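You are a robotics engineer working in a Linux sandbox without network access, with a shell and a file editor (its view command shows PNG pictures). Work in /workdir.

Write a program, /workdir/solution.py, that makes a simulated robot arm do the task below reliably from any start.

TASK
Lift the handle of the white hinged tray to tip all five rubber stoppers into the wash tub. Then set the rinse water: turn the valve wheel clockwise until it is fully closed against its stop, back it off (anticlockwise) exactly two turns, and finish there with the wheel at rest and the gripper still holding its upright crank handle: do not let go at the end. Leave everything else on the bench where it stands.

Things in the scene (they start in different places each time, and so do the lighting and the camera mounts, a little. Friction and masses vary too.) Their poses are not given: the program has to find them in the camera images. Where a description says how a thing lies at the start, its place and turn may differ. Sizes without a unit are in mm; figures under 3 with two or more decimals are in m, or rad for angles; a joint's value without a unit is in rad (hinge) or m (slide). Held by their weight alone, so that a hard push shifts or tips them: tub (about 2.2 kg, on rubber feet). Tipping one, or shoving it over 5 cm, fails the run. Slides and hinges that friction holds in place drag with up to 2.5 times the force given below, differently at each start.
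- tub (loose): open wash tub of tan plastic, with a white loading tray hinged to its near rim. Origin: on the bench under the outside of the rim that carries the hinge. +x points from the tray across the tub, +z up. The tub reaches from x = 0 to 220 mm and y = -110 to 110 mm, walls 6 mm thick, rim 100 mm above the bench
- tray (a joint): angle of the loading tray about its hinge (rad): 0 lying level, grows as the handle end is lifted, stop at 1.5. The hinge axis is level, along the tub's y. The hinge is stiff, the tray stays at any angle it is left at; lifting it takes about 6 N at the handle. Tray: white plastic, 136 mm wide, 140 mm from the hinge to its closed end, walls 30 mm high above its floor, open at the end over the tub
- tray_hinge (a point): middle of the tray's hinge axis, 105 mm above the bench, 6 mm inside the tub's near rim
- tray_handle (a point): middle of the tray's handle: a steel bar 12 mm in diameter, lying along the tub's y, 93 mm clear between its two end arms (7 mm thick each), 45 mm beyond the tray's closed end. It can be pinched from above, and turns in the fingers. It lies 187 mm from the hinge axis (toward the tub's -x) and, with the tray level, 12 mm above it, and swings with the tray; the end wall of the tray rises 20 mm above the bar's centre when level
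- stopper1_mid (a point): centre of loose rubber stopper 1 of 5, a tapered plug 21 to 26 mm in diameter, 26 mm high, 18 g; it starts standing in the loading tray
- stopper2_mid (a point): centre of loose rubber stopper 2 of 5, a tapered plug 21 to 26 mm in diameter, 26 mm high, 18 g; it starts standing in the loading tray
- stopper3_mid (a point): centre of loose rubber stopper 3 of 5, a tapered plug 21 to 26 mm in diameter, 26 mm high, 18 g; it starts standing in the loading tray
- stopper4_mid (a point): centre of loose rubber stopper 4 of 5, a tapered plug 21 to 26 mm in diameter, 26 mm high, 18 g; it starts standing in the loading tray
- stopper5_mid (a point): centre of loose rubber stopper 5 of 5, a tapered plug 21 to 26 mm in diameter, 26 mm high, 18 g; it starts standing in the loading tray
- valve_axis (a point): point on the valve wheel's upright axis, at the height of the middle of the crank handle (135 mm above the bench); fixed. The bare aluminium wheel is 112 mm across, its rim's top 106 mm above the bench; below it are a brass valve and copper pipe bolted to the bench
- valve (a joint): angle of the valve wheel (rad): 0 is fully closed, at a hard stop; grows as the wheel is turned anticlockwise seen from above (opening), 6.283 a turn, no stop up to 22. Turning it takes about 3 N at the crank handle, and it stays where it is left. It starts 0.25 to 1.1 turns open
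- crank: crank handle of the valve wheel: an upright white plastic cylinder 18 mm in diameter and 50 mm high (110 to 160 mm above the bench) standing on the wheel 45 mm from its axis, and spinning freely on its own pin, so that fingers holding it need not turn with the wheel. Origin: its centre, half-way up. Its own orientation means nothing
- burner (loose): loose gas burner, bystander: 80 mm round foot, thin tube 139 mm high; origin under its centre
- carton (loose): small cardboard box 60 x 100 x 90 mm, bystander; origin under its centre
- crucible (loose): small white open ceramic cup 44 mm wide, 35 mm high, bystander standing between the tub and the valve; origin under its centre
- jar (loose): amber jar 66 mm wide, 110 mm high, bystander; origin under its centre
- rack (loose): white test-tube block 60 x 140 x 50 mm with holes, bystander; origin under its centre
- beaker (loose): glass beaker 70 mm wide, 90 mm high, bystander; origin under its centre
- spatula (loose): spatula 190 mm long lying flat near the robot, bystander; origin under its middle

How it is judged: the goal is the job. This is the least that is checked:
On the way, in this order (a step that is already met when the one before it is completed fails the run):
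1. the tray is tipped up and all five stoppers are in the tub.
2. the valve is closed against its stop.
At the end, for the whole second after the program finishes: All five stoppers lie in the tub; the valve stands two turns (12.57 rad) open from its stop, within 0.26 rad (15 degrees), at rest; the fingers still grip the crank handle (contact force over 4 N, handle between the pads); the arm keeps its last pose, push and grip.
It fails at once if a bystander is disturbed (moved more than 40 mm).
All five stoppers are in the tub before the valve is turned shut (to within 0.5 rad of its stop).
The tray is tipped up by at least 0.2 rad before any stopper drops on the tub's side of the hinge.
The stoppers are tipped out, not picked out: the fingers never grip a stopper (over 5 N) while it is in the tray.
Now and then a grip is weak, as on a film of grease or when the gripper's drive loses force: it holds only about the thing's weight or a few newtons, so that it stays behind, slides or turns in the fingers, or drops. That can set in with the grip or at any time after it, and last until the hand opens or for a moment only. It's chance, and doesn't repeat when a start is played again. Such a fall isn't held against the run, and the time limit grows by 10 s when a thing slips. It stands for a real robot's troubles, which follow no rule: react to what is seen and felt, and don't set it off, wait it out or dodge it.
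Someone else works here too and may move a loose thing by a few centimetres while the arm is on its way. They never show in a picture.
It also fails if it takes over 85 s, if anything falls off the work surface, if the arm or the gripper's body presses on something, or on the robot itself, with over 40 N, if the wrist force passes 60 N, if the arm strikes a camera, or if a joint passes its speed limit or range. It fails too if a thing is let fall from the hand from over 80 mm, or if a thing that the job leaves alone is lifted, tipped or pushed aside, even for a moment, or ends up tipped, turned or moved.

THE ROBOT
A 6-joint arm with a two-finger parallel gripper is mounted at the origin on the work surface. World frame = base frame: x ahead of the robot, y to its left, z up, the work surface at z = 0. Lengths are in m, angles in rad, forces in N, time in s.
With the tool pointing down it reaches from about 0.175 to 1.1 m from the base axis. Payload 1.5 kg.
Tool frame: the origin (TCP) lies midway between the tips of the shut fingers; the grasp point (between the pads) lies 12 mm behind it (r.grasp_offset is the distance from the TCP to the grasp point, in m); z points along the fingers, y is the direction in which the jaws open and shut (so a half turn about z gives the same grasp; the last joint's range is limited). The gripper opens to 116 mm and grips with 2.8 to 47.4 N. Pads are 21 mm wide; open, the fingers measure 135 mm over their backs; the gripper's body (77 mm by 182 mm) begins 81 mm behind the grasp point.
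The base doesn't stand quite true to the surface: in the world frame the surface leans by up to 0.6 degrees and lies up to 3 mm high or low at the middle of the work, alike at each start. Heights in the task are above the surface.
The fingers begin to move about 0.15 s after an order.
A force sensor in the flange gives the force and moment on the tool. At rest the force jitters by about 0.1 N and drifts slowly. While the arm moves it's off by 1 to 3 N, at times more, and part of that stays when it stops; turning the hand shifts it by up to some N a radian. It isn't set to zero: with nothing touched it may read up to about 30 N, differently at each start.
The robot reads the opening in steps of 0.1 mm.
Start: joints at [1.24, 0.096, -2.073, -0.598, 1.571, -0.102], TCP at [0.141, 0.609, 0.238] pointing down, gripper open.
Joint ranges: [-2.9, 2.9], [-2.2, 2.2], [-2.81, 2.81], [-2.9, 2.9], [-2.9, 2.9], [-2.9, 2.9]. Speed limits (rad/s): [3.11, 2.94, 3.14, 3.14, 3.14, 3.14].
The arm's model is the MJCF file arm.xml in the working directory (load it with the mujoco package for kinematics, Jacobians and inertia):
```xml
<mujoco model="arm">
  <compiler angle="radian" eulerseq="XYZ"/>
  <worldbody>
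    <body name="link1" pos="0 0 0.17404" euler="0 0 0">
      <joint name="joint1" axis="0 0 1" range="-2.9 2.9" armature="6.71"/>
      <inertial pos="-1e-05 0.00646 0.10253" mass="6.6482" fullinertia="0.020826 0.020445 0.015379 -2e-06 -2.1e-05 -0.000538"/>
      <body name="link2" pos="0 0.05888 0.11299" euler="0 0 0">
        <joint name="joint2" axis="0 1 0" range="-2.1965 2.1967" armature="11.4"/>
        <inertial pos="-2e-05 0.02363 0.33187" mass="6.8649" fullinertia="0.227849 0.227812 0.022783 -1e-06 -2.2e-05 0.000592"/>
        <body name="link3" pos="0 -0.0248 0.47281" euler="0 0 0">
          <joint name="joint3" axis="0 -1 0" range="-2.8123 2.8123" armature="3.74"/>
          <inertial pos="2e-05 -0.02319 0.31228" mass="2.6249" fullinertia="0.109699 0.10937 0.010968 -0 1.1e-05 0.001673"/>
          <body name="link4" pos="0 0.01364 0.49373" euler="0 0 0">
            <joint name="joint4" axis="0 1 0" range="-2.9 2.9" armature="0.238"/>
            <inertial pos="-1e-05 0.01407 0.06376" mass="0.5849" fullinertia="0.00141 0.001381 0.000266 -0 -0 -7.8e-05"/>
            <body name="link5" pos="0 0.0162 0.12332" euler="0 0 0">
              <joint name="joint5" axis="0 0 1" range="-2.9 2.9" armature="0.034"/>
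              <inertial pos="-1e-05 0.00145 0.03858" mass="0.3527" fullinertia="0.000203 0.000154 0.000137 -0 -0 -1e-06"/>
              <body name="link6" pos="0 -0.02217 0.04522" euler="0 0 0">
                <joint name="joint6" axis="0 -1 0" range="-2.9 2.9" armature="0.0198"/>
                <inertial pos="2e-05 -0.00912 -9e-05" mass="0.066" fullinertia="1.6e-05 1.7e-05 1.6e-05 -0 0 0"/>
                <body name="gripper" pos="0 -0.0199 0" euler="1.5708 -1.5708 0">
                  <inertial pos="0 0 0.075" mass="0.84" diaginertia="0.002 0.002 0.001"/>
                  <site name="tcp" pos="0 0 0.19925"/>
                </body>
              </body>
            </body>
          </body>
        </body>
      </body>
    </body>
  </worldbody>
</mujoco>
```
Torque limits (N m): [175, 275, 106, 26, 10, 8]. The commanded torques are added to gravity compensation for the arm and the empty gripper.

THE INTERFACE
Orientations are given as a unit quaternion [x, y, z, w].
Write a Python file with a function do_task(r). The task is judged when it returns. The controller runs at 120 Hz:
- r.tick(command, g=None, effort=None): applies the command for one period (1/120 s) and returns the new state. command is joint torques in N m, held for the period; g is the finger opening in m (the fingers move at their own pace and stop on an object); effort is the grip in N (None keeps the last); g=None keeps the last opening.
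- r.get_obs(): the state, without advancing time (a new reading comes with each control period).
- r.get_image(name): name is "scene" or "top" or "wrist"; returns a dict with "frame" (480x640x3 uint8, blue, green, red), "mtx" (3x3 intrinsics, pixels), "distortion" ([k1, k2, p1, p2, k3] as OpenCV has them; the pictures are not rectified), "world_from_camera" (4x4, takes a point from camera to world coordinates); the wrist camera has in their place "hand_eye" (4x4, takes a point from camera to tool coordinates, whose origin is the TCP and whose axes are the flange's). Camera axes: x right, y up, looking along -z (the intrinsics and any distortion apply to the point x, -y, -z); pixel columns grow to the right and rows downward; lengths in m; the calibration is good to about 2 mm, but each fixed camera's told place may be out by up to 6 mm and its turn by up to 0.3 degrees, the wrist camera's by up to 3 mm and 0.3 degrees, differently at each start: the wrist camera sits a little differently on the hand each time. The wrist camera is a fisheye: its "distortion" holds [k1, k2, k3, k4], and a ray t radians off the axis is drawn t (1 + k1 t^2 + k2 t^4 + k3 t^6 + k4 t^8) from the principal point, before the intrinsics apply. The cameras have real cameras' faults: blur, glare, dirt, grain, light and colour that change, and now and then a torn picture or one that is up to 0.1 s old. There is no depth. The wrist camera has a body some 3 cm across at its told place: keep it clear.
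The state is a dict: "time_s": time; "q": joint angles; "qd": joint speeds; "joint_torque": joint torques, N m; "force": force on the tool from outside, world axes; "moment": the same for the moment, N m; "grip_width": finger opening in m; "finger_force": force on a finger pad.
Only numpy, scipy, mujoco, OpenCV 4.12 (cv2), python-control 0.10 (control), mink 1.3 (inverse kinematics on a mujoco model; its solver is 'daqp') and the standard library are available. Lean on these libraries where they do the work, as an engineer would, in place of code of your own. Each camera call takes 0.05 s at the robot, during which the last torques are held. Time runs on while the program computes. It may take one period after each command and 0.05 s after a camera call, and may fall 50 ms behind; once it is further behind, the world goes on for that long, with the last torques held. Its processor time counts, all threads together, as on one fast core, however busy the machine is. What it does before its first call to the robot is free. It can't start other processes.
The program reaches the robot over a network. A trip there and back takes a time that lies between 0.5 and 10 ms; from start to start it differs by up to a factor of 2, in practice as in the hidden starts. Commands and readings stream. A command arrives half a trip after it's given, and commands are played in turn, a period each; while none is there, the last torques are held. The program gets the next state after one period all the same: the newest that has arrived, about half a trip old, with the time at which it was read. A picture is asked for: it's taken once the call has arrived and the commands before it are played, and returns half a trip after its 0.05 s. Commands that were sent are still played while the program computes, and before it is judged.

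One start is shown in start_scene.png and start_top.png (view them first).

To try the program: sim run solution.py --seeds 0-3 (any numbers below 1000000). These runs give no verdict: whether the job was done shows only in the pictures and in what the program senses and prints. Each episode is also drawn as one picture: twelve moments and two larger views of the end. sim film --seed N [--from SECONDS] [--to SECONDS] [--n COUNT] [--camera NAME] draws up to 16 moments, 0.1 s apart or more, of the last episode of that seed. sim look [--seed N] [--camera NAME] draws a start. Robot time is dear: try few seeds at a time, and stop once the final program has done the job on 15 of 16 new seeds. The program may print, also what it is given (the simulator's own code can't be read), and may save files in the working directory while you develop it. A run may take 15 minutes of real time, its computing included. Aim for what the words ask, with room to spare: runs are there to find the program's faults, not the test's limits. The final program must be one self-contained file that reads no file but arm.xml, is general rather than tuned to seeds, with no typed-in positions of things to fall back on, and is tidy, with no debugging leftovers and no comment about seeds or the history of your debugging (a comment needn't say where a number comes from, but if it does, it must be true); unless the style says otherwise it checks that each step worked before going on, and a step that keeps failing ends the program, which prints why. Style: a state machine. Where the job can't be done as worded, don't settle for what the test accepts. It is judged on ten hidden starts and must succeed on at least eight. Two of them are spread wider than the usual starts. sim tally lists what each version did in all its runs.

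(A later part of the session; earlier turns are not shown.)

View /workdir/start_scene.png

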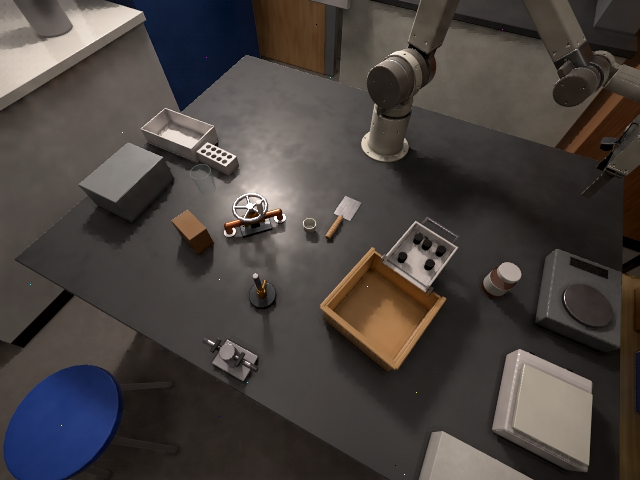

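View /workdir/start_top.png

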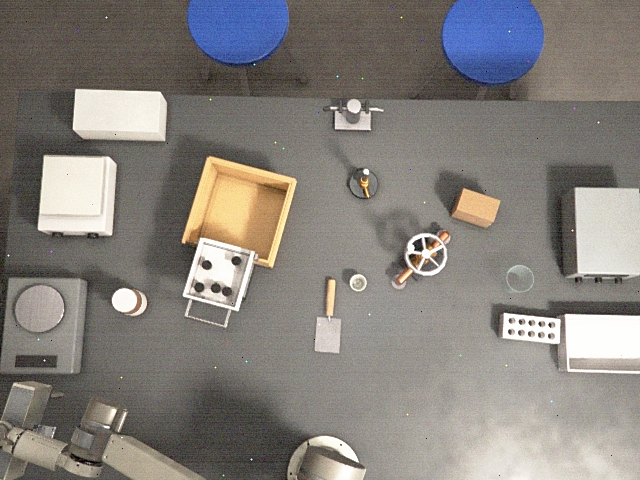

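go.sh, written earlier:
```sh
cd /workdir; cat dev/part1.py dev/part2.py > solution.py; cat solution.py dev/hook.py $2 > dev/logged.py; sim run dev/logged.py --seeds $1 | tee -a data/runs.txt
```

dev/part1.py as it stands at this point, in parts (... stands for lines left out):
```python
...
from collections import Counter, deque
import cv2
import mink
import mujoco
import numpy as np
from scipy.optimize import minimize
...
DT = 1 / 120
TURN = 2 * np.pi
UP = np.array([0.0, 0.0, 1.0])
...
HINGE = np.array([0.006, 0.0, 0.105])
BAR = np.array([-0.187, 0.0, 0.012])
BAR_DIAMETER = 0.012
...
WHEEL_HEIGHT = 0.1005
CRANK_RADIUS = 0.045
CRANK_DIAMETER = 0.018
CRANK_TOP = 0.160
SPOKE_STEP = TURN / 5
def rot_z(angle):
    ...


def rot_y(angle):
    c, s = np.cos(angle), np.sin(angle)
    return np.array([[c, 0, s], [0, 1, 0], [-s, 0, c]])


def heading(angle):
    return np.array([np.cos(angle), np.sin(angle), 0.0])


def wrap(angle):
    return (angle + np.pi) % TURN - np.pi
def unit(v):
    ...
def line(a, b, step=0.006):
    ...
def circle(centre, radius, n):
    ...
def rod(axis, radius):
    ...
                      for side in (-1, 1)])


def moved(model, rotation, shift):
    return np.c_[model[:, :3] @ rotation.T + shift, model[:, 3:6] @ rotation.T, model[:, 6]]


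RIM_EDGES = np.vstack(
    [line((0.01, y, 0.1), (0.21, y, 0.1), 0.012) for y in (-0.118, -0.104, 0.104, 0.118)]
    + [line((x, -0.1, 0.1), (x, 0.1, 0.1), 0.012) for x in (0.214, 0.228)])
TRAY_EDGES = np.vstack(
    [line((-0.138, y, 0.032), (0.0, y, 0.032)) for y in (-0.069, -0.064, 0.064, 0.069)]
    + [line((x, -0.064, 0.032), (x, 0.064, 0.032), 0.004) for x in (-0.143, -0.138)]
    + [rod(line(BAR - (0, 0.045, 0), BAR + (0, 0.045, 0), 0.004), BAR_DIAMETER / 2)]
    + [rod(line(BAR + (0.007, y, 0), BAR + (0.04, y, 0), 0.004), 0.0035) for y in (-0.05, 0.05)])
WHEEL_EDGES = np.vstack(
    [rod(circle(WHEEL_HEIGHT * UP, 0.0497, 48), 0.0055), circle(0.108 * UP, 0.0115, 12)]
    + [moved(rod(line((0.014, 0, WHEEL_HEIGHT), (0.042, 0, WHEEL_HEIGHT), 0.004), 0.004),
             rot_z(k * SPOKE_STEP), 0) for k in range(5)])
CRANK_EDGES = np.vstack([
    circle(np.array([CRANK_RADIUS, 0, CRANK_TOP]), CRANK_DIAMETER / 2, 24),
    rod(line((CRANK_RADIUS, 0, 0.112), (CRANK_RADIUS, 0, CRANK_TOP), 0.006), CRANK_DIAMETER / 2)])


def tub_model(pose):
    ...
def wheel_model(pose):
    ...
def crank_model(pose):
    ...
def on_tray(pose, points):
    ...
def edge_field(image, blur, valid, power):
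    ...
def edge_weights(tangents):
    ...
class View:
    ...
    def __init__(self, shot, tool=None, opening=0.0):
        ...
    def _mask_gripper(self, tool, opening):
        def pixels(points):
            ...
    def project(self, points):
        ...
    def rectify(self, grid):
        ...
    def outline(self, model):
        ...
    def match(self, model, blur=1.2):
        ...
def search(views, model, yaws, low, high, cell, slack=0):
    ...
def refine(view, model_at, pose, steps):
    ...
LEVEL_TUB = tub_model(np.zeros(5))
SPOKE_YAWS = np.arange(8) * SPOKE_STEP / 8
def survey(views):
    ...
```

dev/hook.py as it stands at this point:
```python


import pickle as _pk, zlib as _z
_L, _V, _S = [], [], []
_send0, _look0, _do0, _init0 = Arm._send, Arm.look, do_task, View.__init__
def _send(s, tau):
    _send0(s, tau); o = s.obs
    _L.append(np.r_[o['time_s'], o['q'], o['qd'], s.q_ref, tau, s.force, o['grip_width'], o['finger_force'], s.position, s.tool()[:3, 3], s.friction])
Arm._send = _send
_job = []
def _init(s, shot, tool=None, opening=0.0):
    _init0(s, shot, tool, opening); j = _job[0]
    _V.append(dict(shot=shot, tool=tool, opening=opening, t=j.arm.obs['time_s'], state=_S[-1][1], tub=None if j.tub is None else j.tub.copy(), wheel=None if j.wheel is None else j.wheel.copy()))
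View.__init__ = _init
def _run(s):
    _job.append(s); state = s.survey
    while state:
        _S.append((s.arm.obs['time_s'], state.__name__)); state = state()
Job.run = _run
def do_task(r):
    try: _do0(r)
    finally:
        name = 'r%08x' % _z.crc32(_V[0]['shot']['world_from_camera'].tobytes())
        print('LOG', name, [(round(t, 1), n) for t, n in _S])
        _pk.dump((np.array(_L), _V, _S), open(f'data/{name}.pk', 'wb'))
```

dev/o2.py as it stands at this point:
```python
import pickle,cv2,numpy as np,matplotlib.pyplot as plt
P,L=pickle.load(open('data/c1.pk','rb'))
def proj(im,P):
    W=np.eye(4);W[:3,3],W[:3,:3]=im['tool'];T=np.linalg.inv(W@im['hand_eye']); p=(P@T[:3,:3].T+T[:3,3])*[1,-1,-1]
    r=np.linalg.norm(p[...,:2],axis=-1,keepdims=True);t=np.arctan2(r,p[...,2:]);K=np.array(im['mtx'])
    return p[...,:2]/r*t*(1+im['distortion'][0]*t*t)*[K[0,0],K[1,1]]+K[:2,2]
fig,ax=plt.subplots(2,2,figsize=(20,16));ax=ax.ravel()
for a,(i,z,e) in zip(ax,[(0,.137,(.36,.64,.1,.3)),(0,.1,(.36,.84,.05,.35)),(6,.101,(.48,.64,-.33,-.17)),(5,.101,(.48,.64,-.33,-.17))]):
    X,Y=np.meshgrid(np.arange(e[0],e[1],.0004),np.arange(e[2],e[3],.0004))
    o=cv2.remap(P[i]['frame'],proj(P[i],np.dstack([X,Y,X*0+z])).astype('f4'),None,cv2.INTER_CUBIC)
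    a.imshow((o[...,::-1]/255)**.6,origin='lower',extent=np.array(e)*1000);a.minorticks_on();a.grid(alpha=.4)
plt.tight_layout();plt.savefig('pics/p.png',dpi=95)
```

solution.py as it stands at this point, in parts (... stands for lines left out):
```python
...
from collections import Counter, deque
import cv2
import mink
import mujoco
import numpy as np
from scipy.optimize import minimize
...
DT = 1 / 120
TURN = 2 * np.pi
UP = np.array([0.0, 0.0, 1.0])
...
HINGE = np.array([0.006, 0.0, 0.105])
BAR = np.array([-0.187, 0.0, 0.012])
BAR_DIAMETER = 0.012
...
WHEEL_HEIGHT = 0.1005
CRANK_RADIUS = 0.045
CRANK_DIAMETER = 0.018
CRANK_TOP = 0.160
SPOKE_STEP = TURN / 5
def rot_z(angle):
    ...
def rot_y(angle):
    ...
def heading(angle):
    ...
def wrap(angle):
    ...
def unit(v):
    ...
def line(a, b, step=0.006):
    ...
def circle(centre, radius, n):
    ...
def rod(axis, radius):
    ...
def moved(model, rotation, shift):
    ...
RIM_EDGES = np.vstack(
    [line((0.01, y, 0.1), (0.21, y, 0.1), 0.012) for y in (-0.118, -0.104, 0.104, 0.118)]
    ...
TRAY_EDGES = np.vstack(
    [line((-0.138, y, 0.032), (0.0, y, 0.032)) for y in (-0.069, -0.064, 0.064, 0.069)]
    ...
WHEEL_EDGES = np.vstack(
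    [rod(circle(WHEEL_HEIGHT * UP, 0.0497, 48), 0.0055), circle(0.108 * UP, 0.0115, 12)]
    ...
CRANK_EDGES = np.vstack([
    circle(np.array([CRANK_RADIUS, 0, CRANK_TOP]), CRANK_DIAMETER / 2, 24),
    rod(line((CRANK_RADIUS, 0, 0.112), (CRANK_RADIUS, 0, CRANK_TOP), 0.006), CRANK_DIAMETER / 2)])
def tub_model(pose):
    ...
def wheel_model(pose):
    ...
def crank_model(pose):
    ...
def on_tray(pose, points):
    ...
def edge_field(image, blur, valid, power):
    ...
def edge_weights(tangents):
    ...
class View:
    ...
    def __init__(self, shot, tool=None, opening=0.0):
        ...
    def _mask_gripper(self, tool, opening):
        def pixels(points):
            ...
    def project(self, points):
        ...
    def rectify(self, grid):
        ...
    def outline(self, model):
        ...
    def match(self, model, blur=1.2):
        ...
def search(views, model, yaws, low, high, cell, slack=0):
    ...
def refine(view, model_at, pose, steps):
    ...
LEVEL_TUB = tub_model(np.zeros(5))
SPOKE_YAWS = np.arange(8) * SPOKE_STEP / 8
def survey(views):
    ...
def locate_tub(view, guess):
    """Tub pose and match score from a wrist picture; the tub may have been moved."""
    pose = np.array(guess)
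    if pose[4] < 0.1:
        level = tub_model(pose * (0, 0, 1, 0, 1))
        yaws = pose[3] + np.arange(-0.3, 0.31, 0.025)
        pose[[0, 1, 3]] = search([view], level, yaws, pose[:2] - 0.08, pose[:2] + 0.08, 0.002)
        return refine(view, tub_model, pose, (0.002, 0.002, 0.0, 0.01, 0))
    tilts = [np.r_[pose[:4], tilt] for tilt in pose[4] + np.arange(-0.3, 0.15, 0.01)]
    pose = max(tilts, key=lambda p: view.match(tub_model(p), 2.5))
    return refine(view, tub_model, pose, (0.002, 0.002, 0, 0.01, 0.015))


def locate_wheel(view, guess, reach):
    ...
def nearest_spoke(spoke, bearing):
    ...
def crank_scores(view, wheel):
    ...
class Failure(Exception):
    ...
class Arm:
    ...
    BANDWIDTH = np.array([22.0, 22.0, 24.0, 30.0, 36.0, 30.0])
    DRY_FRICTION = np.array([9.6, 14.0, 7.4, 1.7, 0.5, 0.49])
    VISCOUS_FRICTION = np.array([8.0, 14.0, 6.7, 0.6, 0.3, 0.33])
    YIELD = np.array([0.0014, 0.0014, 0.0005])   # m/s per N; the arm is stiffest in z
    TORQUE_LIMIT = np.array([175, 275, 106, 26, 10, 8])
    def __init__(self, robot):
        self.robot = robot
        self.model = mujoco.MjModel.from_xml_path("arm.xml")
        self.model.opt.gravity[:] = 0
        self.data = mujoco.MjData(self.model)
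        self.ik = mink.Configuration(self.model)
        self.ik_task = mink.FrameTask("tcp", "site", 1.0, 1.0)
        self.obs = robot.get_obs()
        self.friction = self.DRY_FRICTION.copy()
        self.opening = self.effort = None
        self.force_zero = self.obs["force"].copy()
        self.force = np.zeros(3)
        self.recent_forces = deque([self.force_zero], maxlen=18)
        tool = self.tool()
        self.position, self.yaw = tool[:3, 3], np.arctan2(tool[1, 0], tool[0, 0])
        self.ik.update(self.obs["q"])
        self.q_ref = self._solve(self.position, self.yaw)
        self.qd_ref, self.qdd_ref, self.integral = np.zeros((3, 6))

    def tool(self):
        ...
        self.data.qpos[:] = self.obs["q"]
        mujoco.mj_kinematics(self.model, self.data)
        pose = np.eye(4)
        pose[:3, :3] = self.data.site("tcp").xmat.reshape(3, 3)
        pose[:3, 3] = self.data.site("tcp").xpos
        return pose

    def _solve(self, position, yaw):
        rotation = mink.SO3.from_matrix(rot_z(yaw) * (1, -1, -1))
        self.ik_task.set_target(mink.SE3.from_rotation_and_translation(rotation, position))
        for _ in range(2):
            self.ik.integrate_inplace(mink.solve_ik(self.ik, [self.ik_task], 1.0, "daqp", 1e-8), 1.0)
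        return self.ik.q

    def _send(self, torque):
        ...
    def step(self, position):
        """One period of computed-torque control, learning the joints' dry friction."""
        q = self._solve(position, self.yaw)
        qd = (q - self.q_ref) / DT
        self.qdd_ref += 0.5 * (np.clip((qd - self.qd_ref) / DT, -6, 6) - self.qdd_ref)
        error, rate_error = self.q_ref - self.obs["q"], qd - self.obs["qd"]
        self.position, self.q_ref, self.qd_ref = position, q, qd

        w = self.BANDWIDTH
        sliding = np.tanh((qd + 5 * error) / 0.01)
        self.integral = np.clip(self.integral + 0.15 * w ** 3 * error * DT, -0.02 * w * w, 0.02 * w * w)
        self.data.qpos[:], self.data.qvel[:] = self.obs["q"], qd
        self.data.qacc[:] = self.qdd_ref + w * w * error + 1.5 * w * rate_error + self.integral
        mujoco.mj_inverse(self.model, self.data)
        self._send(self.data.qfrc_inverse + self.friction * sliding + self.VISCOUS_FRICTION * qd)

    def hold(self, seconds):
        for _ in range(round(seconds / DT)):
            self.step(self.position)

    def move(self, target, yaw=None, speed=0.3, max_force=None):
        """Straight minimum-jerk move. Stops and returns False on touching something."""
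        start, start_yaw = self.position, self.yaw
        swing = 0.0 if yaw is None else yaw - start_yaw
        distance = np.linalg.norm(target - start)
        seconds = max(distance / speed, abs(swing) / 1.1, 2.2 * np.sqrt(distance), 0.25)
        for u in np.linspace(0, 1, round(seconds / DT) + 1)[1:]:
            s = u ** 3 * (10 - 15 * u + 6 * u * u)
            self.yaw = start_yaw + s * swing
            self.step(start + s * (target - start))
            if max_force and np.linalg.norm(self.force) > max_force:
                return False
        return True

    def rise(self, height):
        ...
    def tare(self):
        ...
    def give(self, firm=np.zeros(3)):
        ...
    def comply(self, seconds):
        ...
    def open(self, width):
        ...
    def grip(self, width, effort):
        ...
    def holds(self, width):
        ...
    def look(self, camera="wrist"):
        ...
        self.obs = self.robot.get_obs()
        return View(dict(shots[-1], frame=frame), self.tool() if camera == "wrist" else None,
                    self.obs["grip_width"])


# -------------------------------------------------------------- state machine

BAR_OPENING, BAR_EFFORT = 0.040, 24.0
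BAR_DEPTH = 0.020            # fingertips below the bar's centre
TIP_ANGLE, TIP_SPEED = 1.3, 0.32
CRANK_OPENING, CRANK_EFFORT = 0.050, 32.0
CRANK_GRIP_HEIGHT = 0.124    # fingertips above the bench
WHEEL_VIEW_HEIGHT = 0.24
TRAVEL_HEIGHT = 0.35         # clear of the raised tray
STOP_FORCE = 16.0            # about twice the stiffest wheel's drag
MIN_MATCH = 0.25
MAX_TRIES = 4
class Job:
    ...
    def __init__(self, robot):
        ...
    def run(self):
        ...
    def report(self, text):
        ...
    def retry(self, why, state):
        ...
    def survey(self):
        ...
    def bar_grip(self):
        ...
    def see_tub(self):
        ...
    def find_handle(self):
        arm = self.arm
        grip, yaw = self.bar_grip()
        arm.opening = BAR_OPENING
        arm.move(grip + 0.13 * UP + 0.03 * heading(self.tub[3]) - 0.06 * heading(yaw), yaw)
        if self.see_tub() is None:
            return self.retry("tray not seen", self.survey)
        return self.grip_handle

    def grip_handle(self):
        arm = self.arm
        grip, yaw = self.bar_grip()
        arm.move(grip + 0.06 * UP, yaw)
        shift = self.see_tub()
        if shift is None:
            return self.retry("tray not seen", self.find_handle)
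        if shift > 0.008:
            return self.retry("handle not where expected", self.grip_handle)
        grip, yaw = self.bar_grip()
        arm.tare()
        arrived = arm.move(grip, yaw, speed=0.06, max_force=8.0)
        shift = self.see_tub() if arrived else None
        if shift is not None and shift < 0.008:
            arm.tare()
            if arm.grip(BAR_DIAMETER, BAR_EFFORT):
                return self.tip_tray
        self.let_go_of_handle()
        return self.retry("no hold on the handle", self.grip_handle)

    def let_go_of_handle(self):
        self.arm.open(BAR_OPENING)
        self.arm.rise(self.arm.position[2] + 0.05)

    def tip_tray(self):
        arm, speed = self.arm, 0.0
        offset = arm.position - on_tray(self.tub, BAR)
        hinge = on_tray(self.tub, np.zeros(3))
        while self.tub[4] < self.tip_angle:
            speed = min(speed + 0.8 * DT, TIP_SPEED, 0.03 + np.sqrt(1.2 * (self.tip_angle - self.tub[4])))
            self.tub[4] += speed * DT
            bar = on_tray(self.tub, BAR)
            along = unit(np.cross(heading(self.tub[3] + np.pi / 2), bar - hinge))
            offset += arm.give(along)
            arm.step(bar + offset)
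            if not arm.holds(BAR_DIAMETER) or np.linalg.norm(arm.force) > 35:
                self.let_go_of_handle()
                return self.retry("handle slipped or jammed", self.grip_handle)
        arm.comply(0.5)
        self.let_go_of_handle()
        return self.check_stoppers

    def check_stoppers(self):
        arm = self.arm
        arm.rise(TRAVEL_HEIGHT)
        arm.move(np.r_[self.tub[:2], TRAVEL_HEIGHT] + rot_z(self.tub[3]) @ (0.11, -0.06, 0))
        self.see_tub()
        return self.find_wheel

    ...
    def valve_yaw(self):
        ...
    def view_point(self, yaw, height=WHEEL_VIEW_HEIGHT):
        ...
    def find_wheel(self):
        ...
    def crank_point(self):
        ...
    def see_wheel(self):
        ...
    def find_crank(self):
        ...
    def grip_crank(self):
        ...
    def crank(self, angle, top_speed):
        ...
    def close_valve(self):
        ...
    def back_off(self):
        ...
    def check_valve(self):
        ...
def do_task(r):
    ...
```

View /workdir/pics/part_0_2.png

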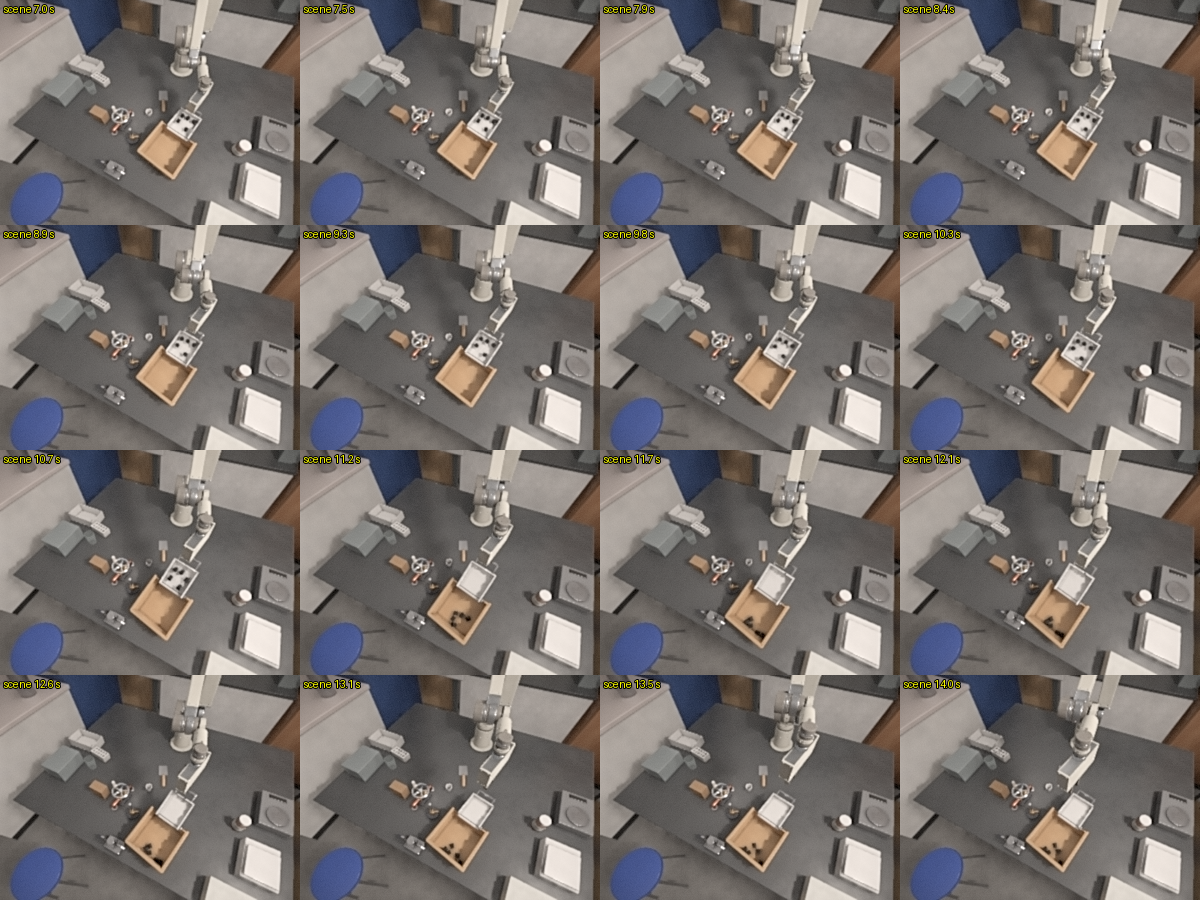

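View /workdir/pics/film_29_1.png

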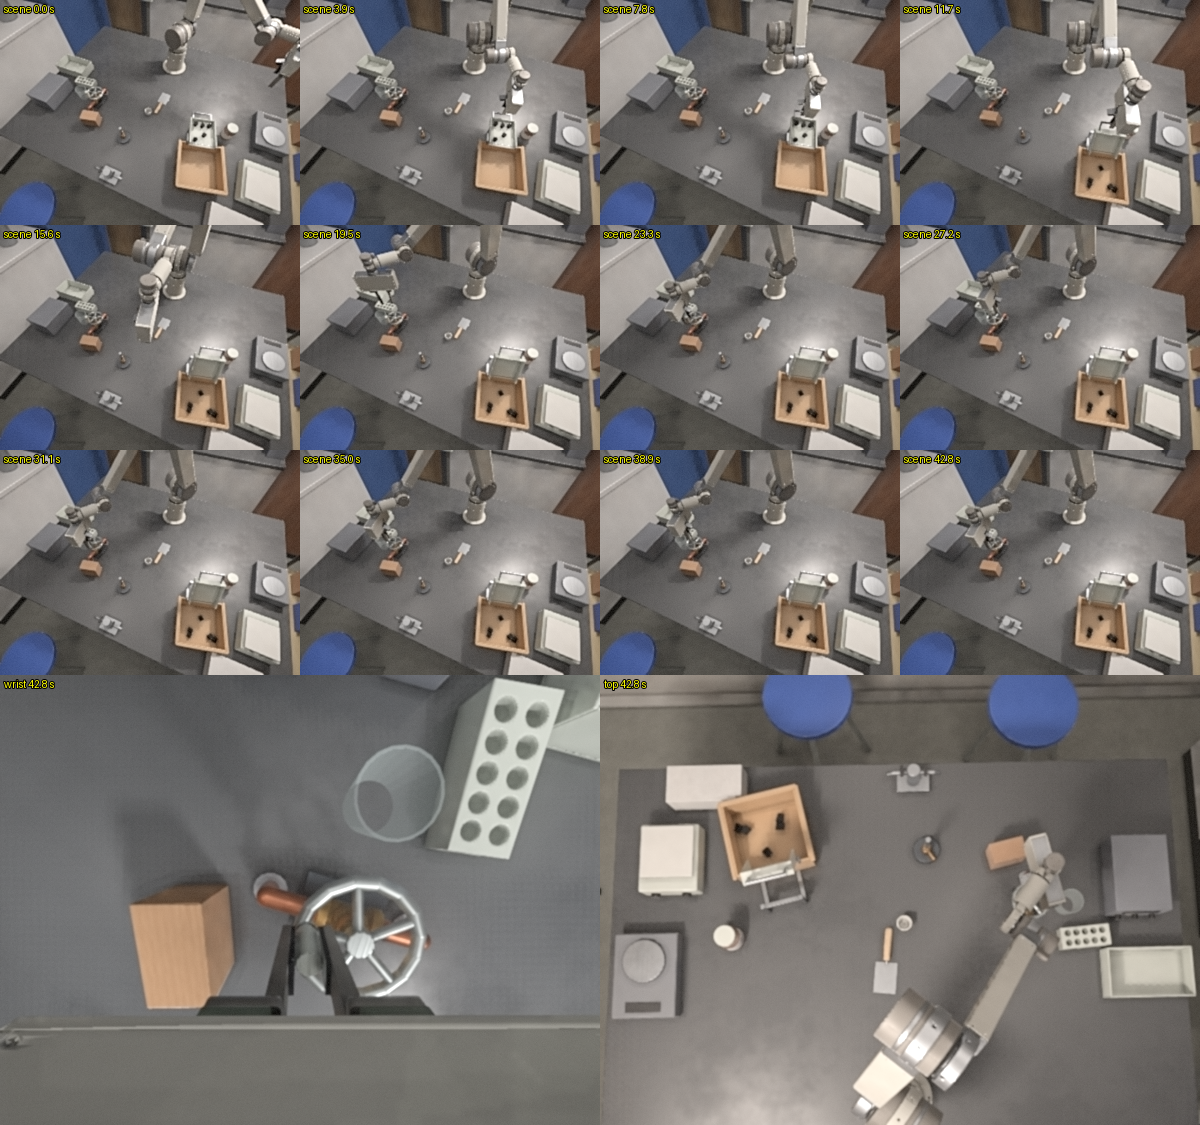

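```bash
cd /workdir; mkdir -p data/old; mv data/r*.pk data/old/; python - <<'E'
s=open('dev/part1.py').read()
a=s.index("RIM_EDGES =");b=s.index("WHEEL_EDGES =")
s=s[:a]+'''RIM_EDGES = np.vstack(
    [line((0.01, y, 0.1), (0.21, y, 0.1), 0.012) for y in (-0.121, -0.104, 0.104, 0.121)]
    + [line((x, -0.1, 0.1), (x, 0.1, 0.1), 0.012) for x in (0.214, 0.230)])
TRAY_EDGES = np.vstack(
    [line((-0.138, side * y, z), (0.0, side * y, z)) for side in (-1, 1)
     for y, z in ((0.068, -0.002), (0.068, 0.0315), (0.063, 0.0315))]
    + [line((x, -0.064, z), (x, 0.064, z), 0.004)
       for x, z in ((-0.144, -0.002), (-0.144, 0.0315), (-0.1395, 0.0315))]
    + [rod(line(BAR - (0, 0.045, 0), BAR + (0, 0.045, 0), 0.004), BAR_DIAMETER / 2)]
    + [rod(line(BAR + (0.007, y, 0), BAR + (0.04, y, 0), 0.004), 0.003) for y in (-0.05, 0.05)])
'''+s[b:]
s=s.replace('''def heading(''','''def tool_axes(yaw, pitch):
    """A tool pointing down, its x axis at bearing `yaw`, then pitched about that axis."""
    return rot_z(yaw - np.pi / 2) @ rot_y(pitch) @ rot_z(np.pi / 2) * (1, -1, -1)


def heading(''')
open('dev/part1.py','w').write(s)
s=open('dev/part2.py').read()
s=s.replace("self.q_ref = self._solve(self.position, self.yaw)","self.pitch = 0.0\n        self.q_ref = self._solve(self.position)")
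s=s.replace("def _solve(self, position, yaw):","def _solve(self, position):").replace("rot_z(yaw) * (1, -1, -1))","tool_axes(self.yaw, self.pitch))").replace("self._solve(position, self.yaw)","self._solve(position)")
s=s.replace('''yaw=None, speed=0.3, max_force=None):''','''yaw=None, pitch=0.0, speed=0.3, max_force=None):''')
s=s.replace('''        start, start_yaw = self.position, self.yaw
        swing = 0.0 if yaw is None else yaw - start_yaw
''','''        start, angles = self.position, np.array([self.yaw, self.pitch])
        swing = (self.yaw if yaw is None else yaw, pitch) - angles
''').replace("abs(swing) / 1.1,","*abs(swing) / (1.1, 0.7),").replace("self.yaw = start_yaw + s * swing","self.yaw, self.pitch = angles + s * swing")
s=s.replace("self.arm.rise(self.arm.position[2] + 0.05)","arm = self.arm\n        arm.move(arm.position - 0.05 * tool_axes(arm.yaw, arm.pitch)[:, 2], pitch=arm.pitch)")
s=s.replace("        arm.rise(TRAVEL_HEIGHT)\n","        arm.move(np.r_[arm.position[:2], TRAVEL_HEIGHT])\n")
s=s.replace("BAR_DEPTH = 0.020","BAR_DEPTH = 0.015").replace("0.040, 24.0","0.040, 38.0").replace("= 1.3, 0.32","= 1.1, 0.3\nPITCH_LEAD=1.2")
s=s.replace("offset = arm.position - on_tray(self.tub, BAR)","offset = arm.position + BAR_DEPTH * UP - on_tray(self.tub, BAR)")
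s=s.replace("            arm.step(bar + offset)","            arm.pitch += PITCH_LEAD * speed * DT\n            arm.step(bar + offset + BAR_DEPTH * tool_axes(arm.yaw, arm.pitch)[:, 2])")
s=s.replace("(0.002, 0.002, 0.0, 0.01, 0))","(0.002, 0.002, 0.003, 0.01, 0))").replace("shift < 0.008","shift < 0.015")
open('dev/part2.py','w').write(s)
s=open('dev/hook.py').read().replace("s.friction]","o['moment'], s.pitch, o['force']]");open('dev/hook.py','w').write(s)
E
echo "Job.find_wheel=lambda s:None" > dev/x1.py
cat > dev/tipplot.py <<'E'
import pickle,sys,numpy as np,matplotlib.pyplot as plt
n=len(sys.argv)-1;fig,ax=plt.subplots(n,4,figsize=(20,min(13,4*n)),squeeze=False)
for a,f in zip(ax,sys.argv[1:]):
    L,V,S=pickle.load(open(f'data/{f}.pk','rb'))
    t0=[t for t,n in S if n=='tip_tray'][0];k=(L[:,0]>t0-.7)&(L[:,0]<t0+5.2);t=L[k,0]-t0
    tub=[d for d in V if d['state']=='grip_handle'][0]['tub'];c,s=np.cos(tub[3]),np.sin(tub[3])
    b=L[k,39];F=L[k,25:28];P=L[k,33:36]-tub[:3];P=np.c_[P[:,0]*c+P[:,1]*s+.015*np.sin(b),P[:,2]+.015*np.cos(b)];P=P-P[75]+[-.187,.012];Fy=F[:,1]*c-F[:,0]*s;F=-np.c_[F[:,0]*c+F[:,1]*s,F[:,2]]
    R=np.linalg.norm(P,axis=1);u=P/R[:,None];T=np.c_[u[:,1],-u[:,0]]
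    a[0].plot(t,(F*T).sum(1),t,(F*u).sum(1),t,Fy);a[0].set_title(f);a[1].plot(t,R*1e3)
    M=L[k,36:39]-L[k,36:39][0];a[2].plot(t,-(M[:,1]*c-M[:,0]*s),t,b);a[3].plot(t,L[k,28].clip(0,.013)*1e3,t,L[k,29]/4)
    for x in a:x.grid()
plt.tight_layout();plt.savefig('pics/p.png',dpi=90)
E
sh dev/go.sh 1-3 dev/x1.py; python dev/tipplot.py r93bf93c8 r48d32347 r7e7e3cc9; sim film --seed 2 --from 7 --to 12 --n 16 --camera wrist
```

View /workdir/pics/p.png

```text
seed 1: ran (17.12 s, 0.99 s of it while the program computed)
  peaks (forces smoothed over 0.04 s; joint_speed as a share of its limit): {'wrist_N': 10.88, 'joint_speed': 0.49}
  printed:
    LOG r93bf93c8 [(0.0, 'survey'), (0.7, 'find_handle'), (3.3, 'grip_handle'), (7.3, 'tip_tray'), (12.7, 'check_stoppers'), (15.8, '<lambda>')]
seed 2: ran (17.23 s, 1.02 s of it while the program computed)
  peaks (forces smoothed over 0.04 s; joint_speed as a share of its limit): {'wrist_N': 13.96, 'joint_speed': 0.43}
  printed:
    LOG r48d32347 [(0.0, 'survey'), (0.7, 'find_handle'), (3.5, 'grip_handle'), (7.4, 'tip_tray'), (12.8, 'check_stoppers'), (15.9, '<lambda>')]
seed 3: ran (17.46 s, 0.96 s of it while the program computed)
  peaks (forces smoothed over 0.04 s; joint_speed as a share of its limit): {'wrist_N': 17.86, 'joint_speed': 0.46}
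  printed:
    LOG r7e7e3cc9 [(0.0, 'survey'), (0.7, 'find_handle'), (3.6, 'grip_handle'), (7.7, 'tip_tray'), (13.1, 'check_stoppers'), (16.2, '<lambda>')]
seed 1 drawn, picture: /workdir/pics/film_36_1.png
seed 2 drawn, picture: /workdir/pics/film_36_2.png
seed 3 drawn, picture: /workdir/pics/film_36_3.png
3 run
picture: /workdir/pics/part_1_2.png
```

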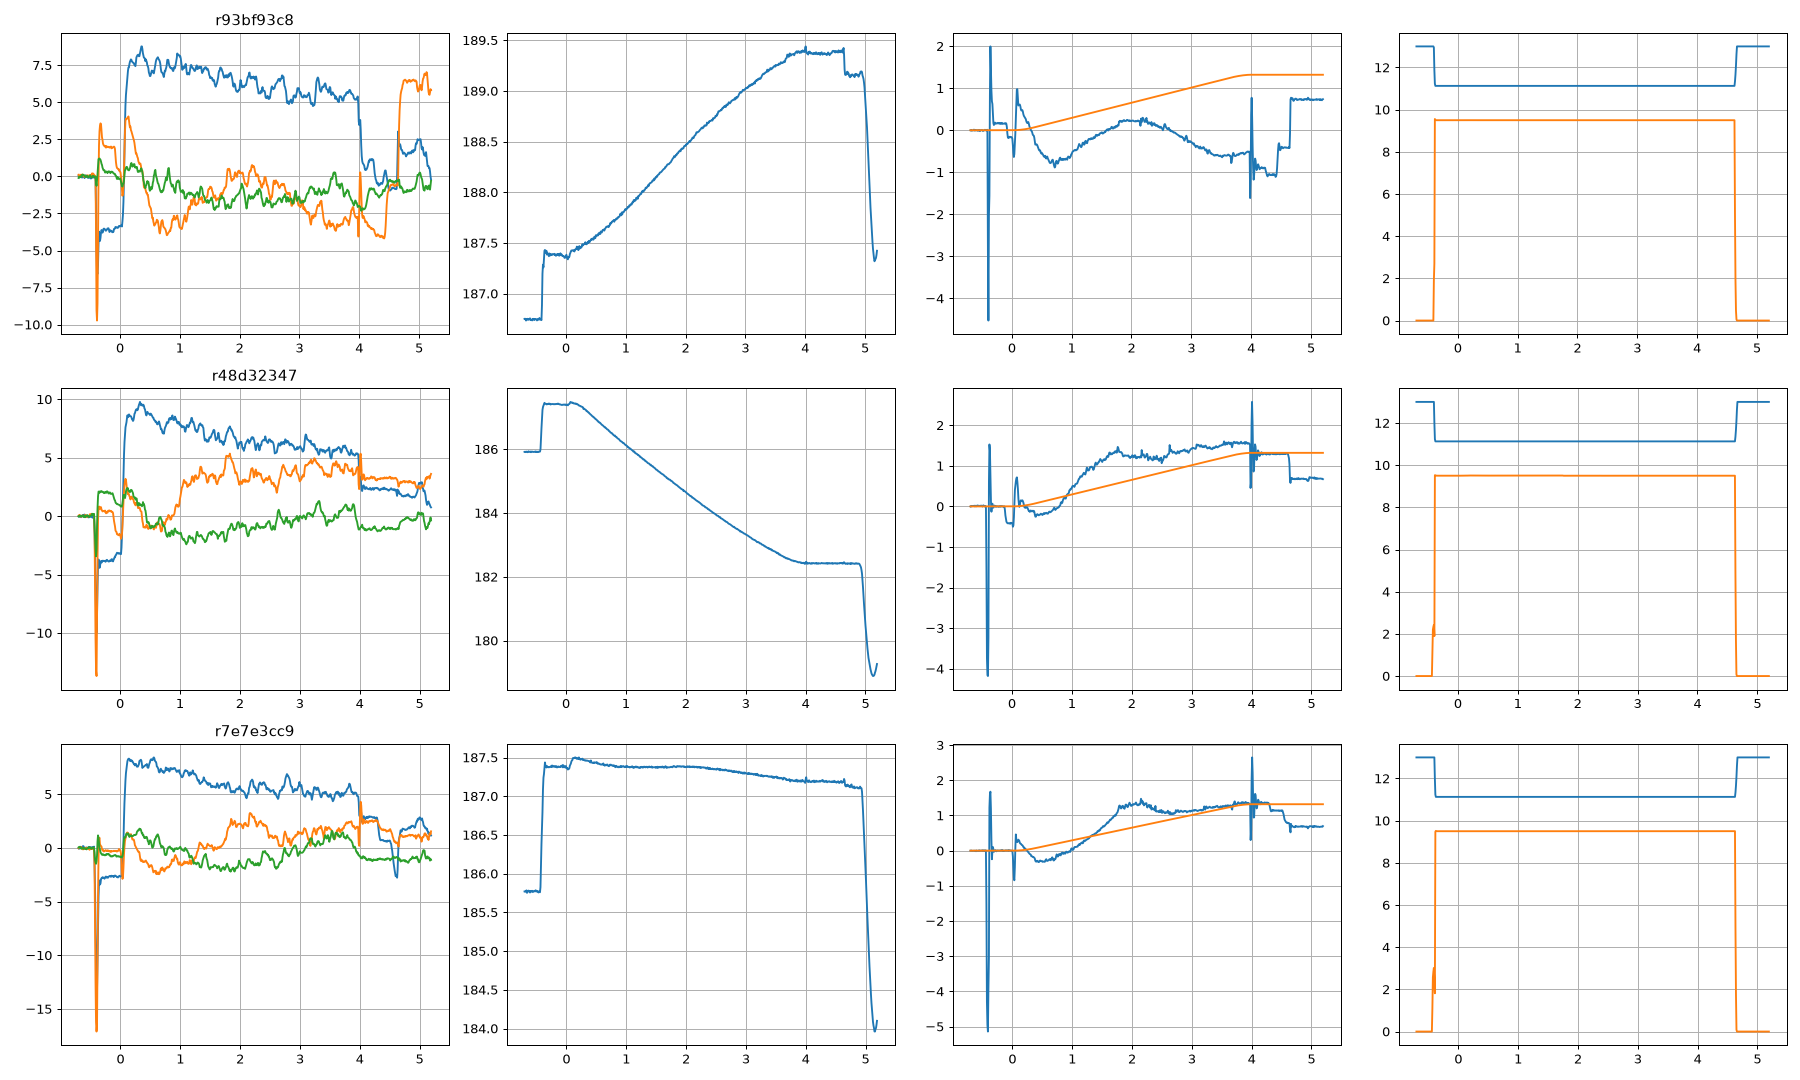

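View /workdir/pics/part_1_2.png

```bash
cd /workdir; for r in r93bf93c8 r7e7e3cc9 r48d32347; do python dev/show.py $r; done
```

View /workdir/pics/w.png

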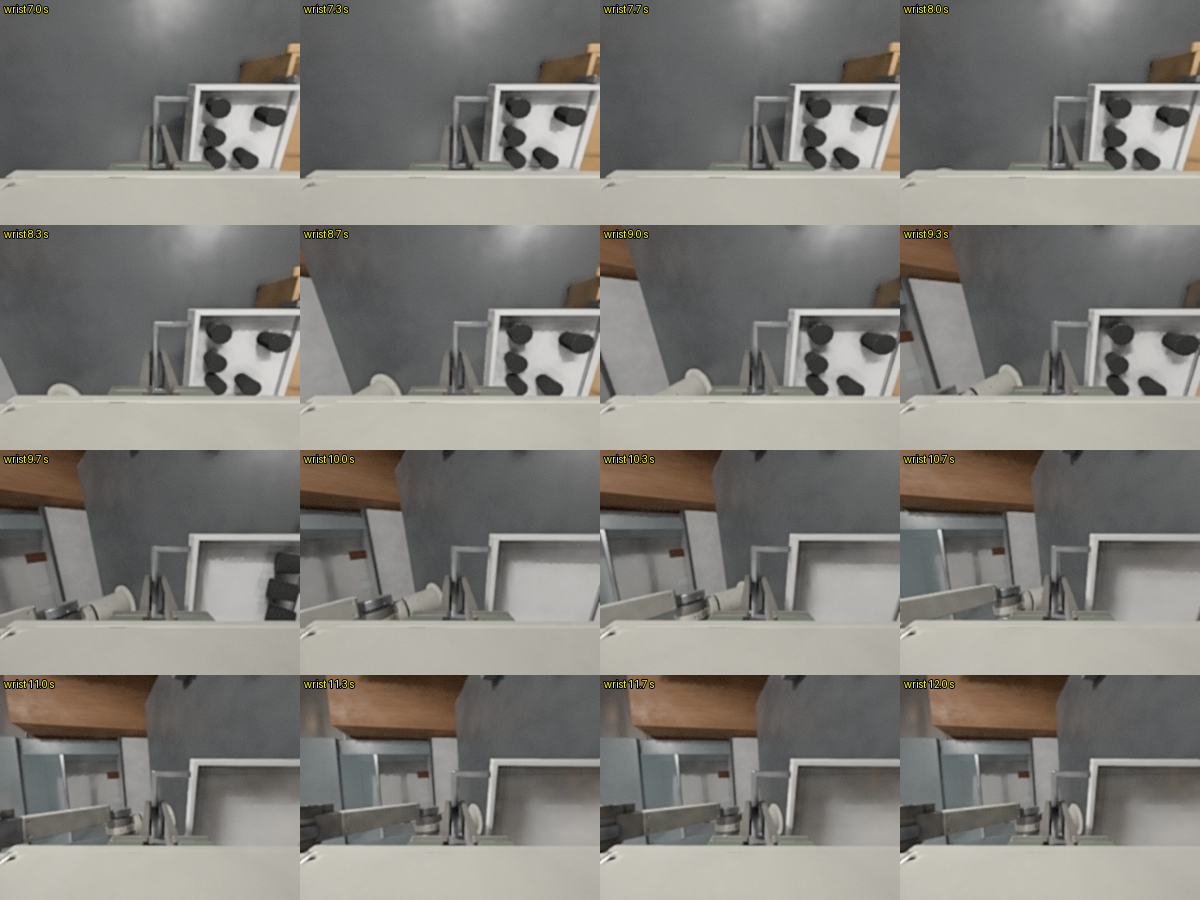

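```text
3.2583 find_handle [0.6207 0.337  0.0067 0.2256 0.    ] 1.59 [0.4443 0.2965 0.1237]
4.4 grip_handle [0.6212 0.3369 0.0037 0.2239 0.    ] 0.98 [0.4447 0.2967 0.1207]
6.1333 grip_handle [ 0.6228  0.338  -0.      0.2355  0.    ] 0.66 [0.4468 0.2957 0.117 ]
15.7667 check_stoppers [ 0.6209  0.3357 -0.      0.2262  1.0407] 1.1 [0.5447 0.3181 0.2724]
3.5917 find_handle [0.6403 0.2045 0.008  0.0354 0.    ] 1.62 [0.4594 0.1981 0.125 ]
4.7583 grip_handle [0.6409 0.2047 0.0051 0.04   0.    ] 1.14 [0.46   0.1975 0.1221]
6.5 grip_handle [0.6382 0.2049 0.0131 0.0358 0.    ] 0.78 [0.4573 0.1984 0.1301]
16.1583 check_stoppers [0.6382 0.2041 0.0131 0.0408 1.1328] 1.35 [0.5758 0.2016 0.2926]
3.4833 find_handle [ 0.6127  0.1845  0.0053 -0.2062  0.    ] 1.68 [0.4355 0.2215 0.1223]
4.6167 grip_handle [ 0.611   0.1846  0.0092 -0.2078  0.    ] 1.01 [0.4339 0.2219 0.1262]
6.2417 grip_handle [ 0.6093  0.1852  0.012  -0.2086  0.    ] 0.73 [0.4323 0.2227 0.129 ]
15.875 check_stoppers [ 0.6104  0.1856  0.012  -0.2023  1.1418] 1.39 [0.5507 0.1979 0.292 ]
```

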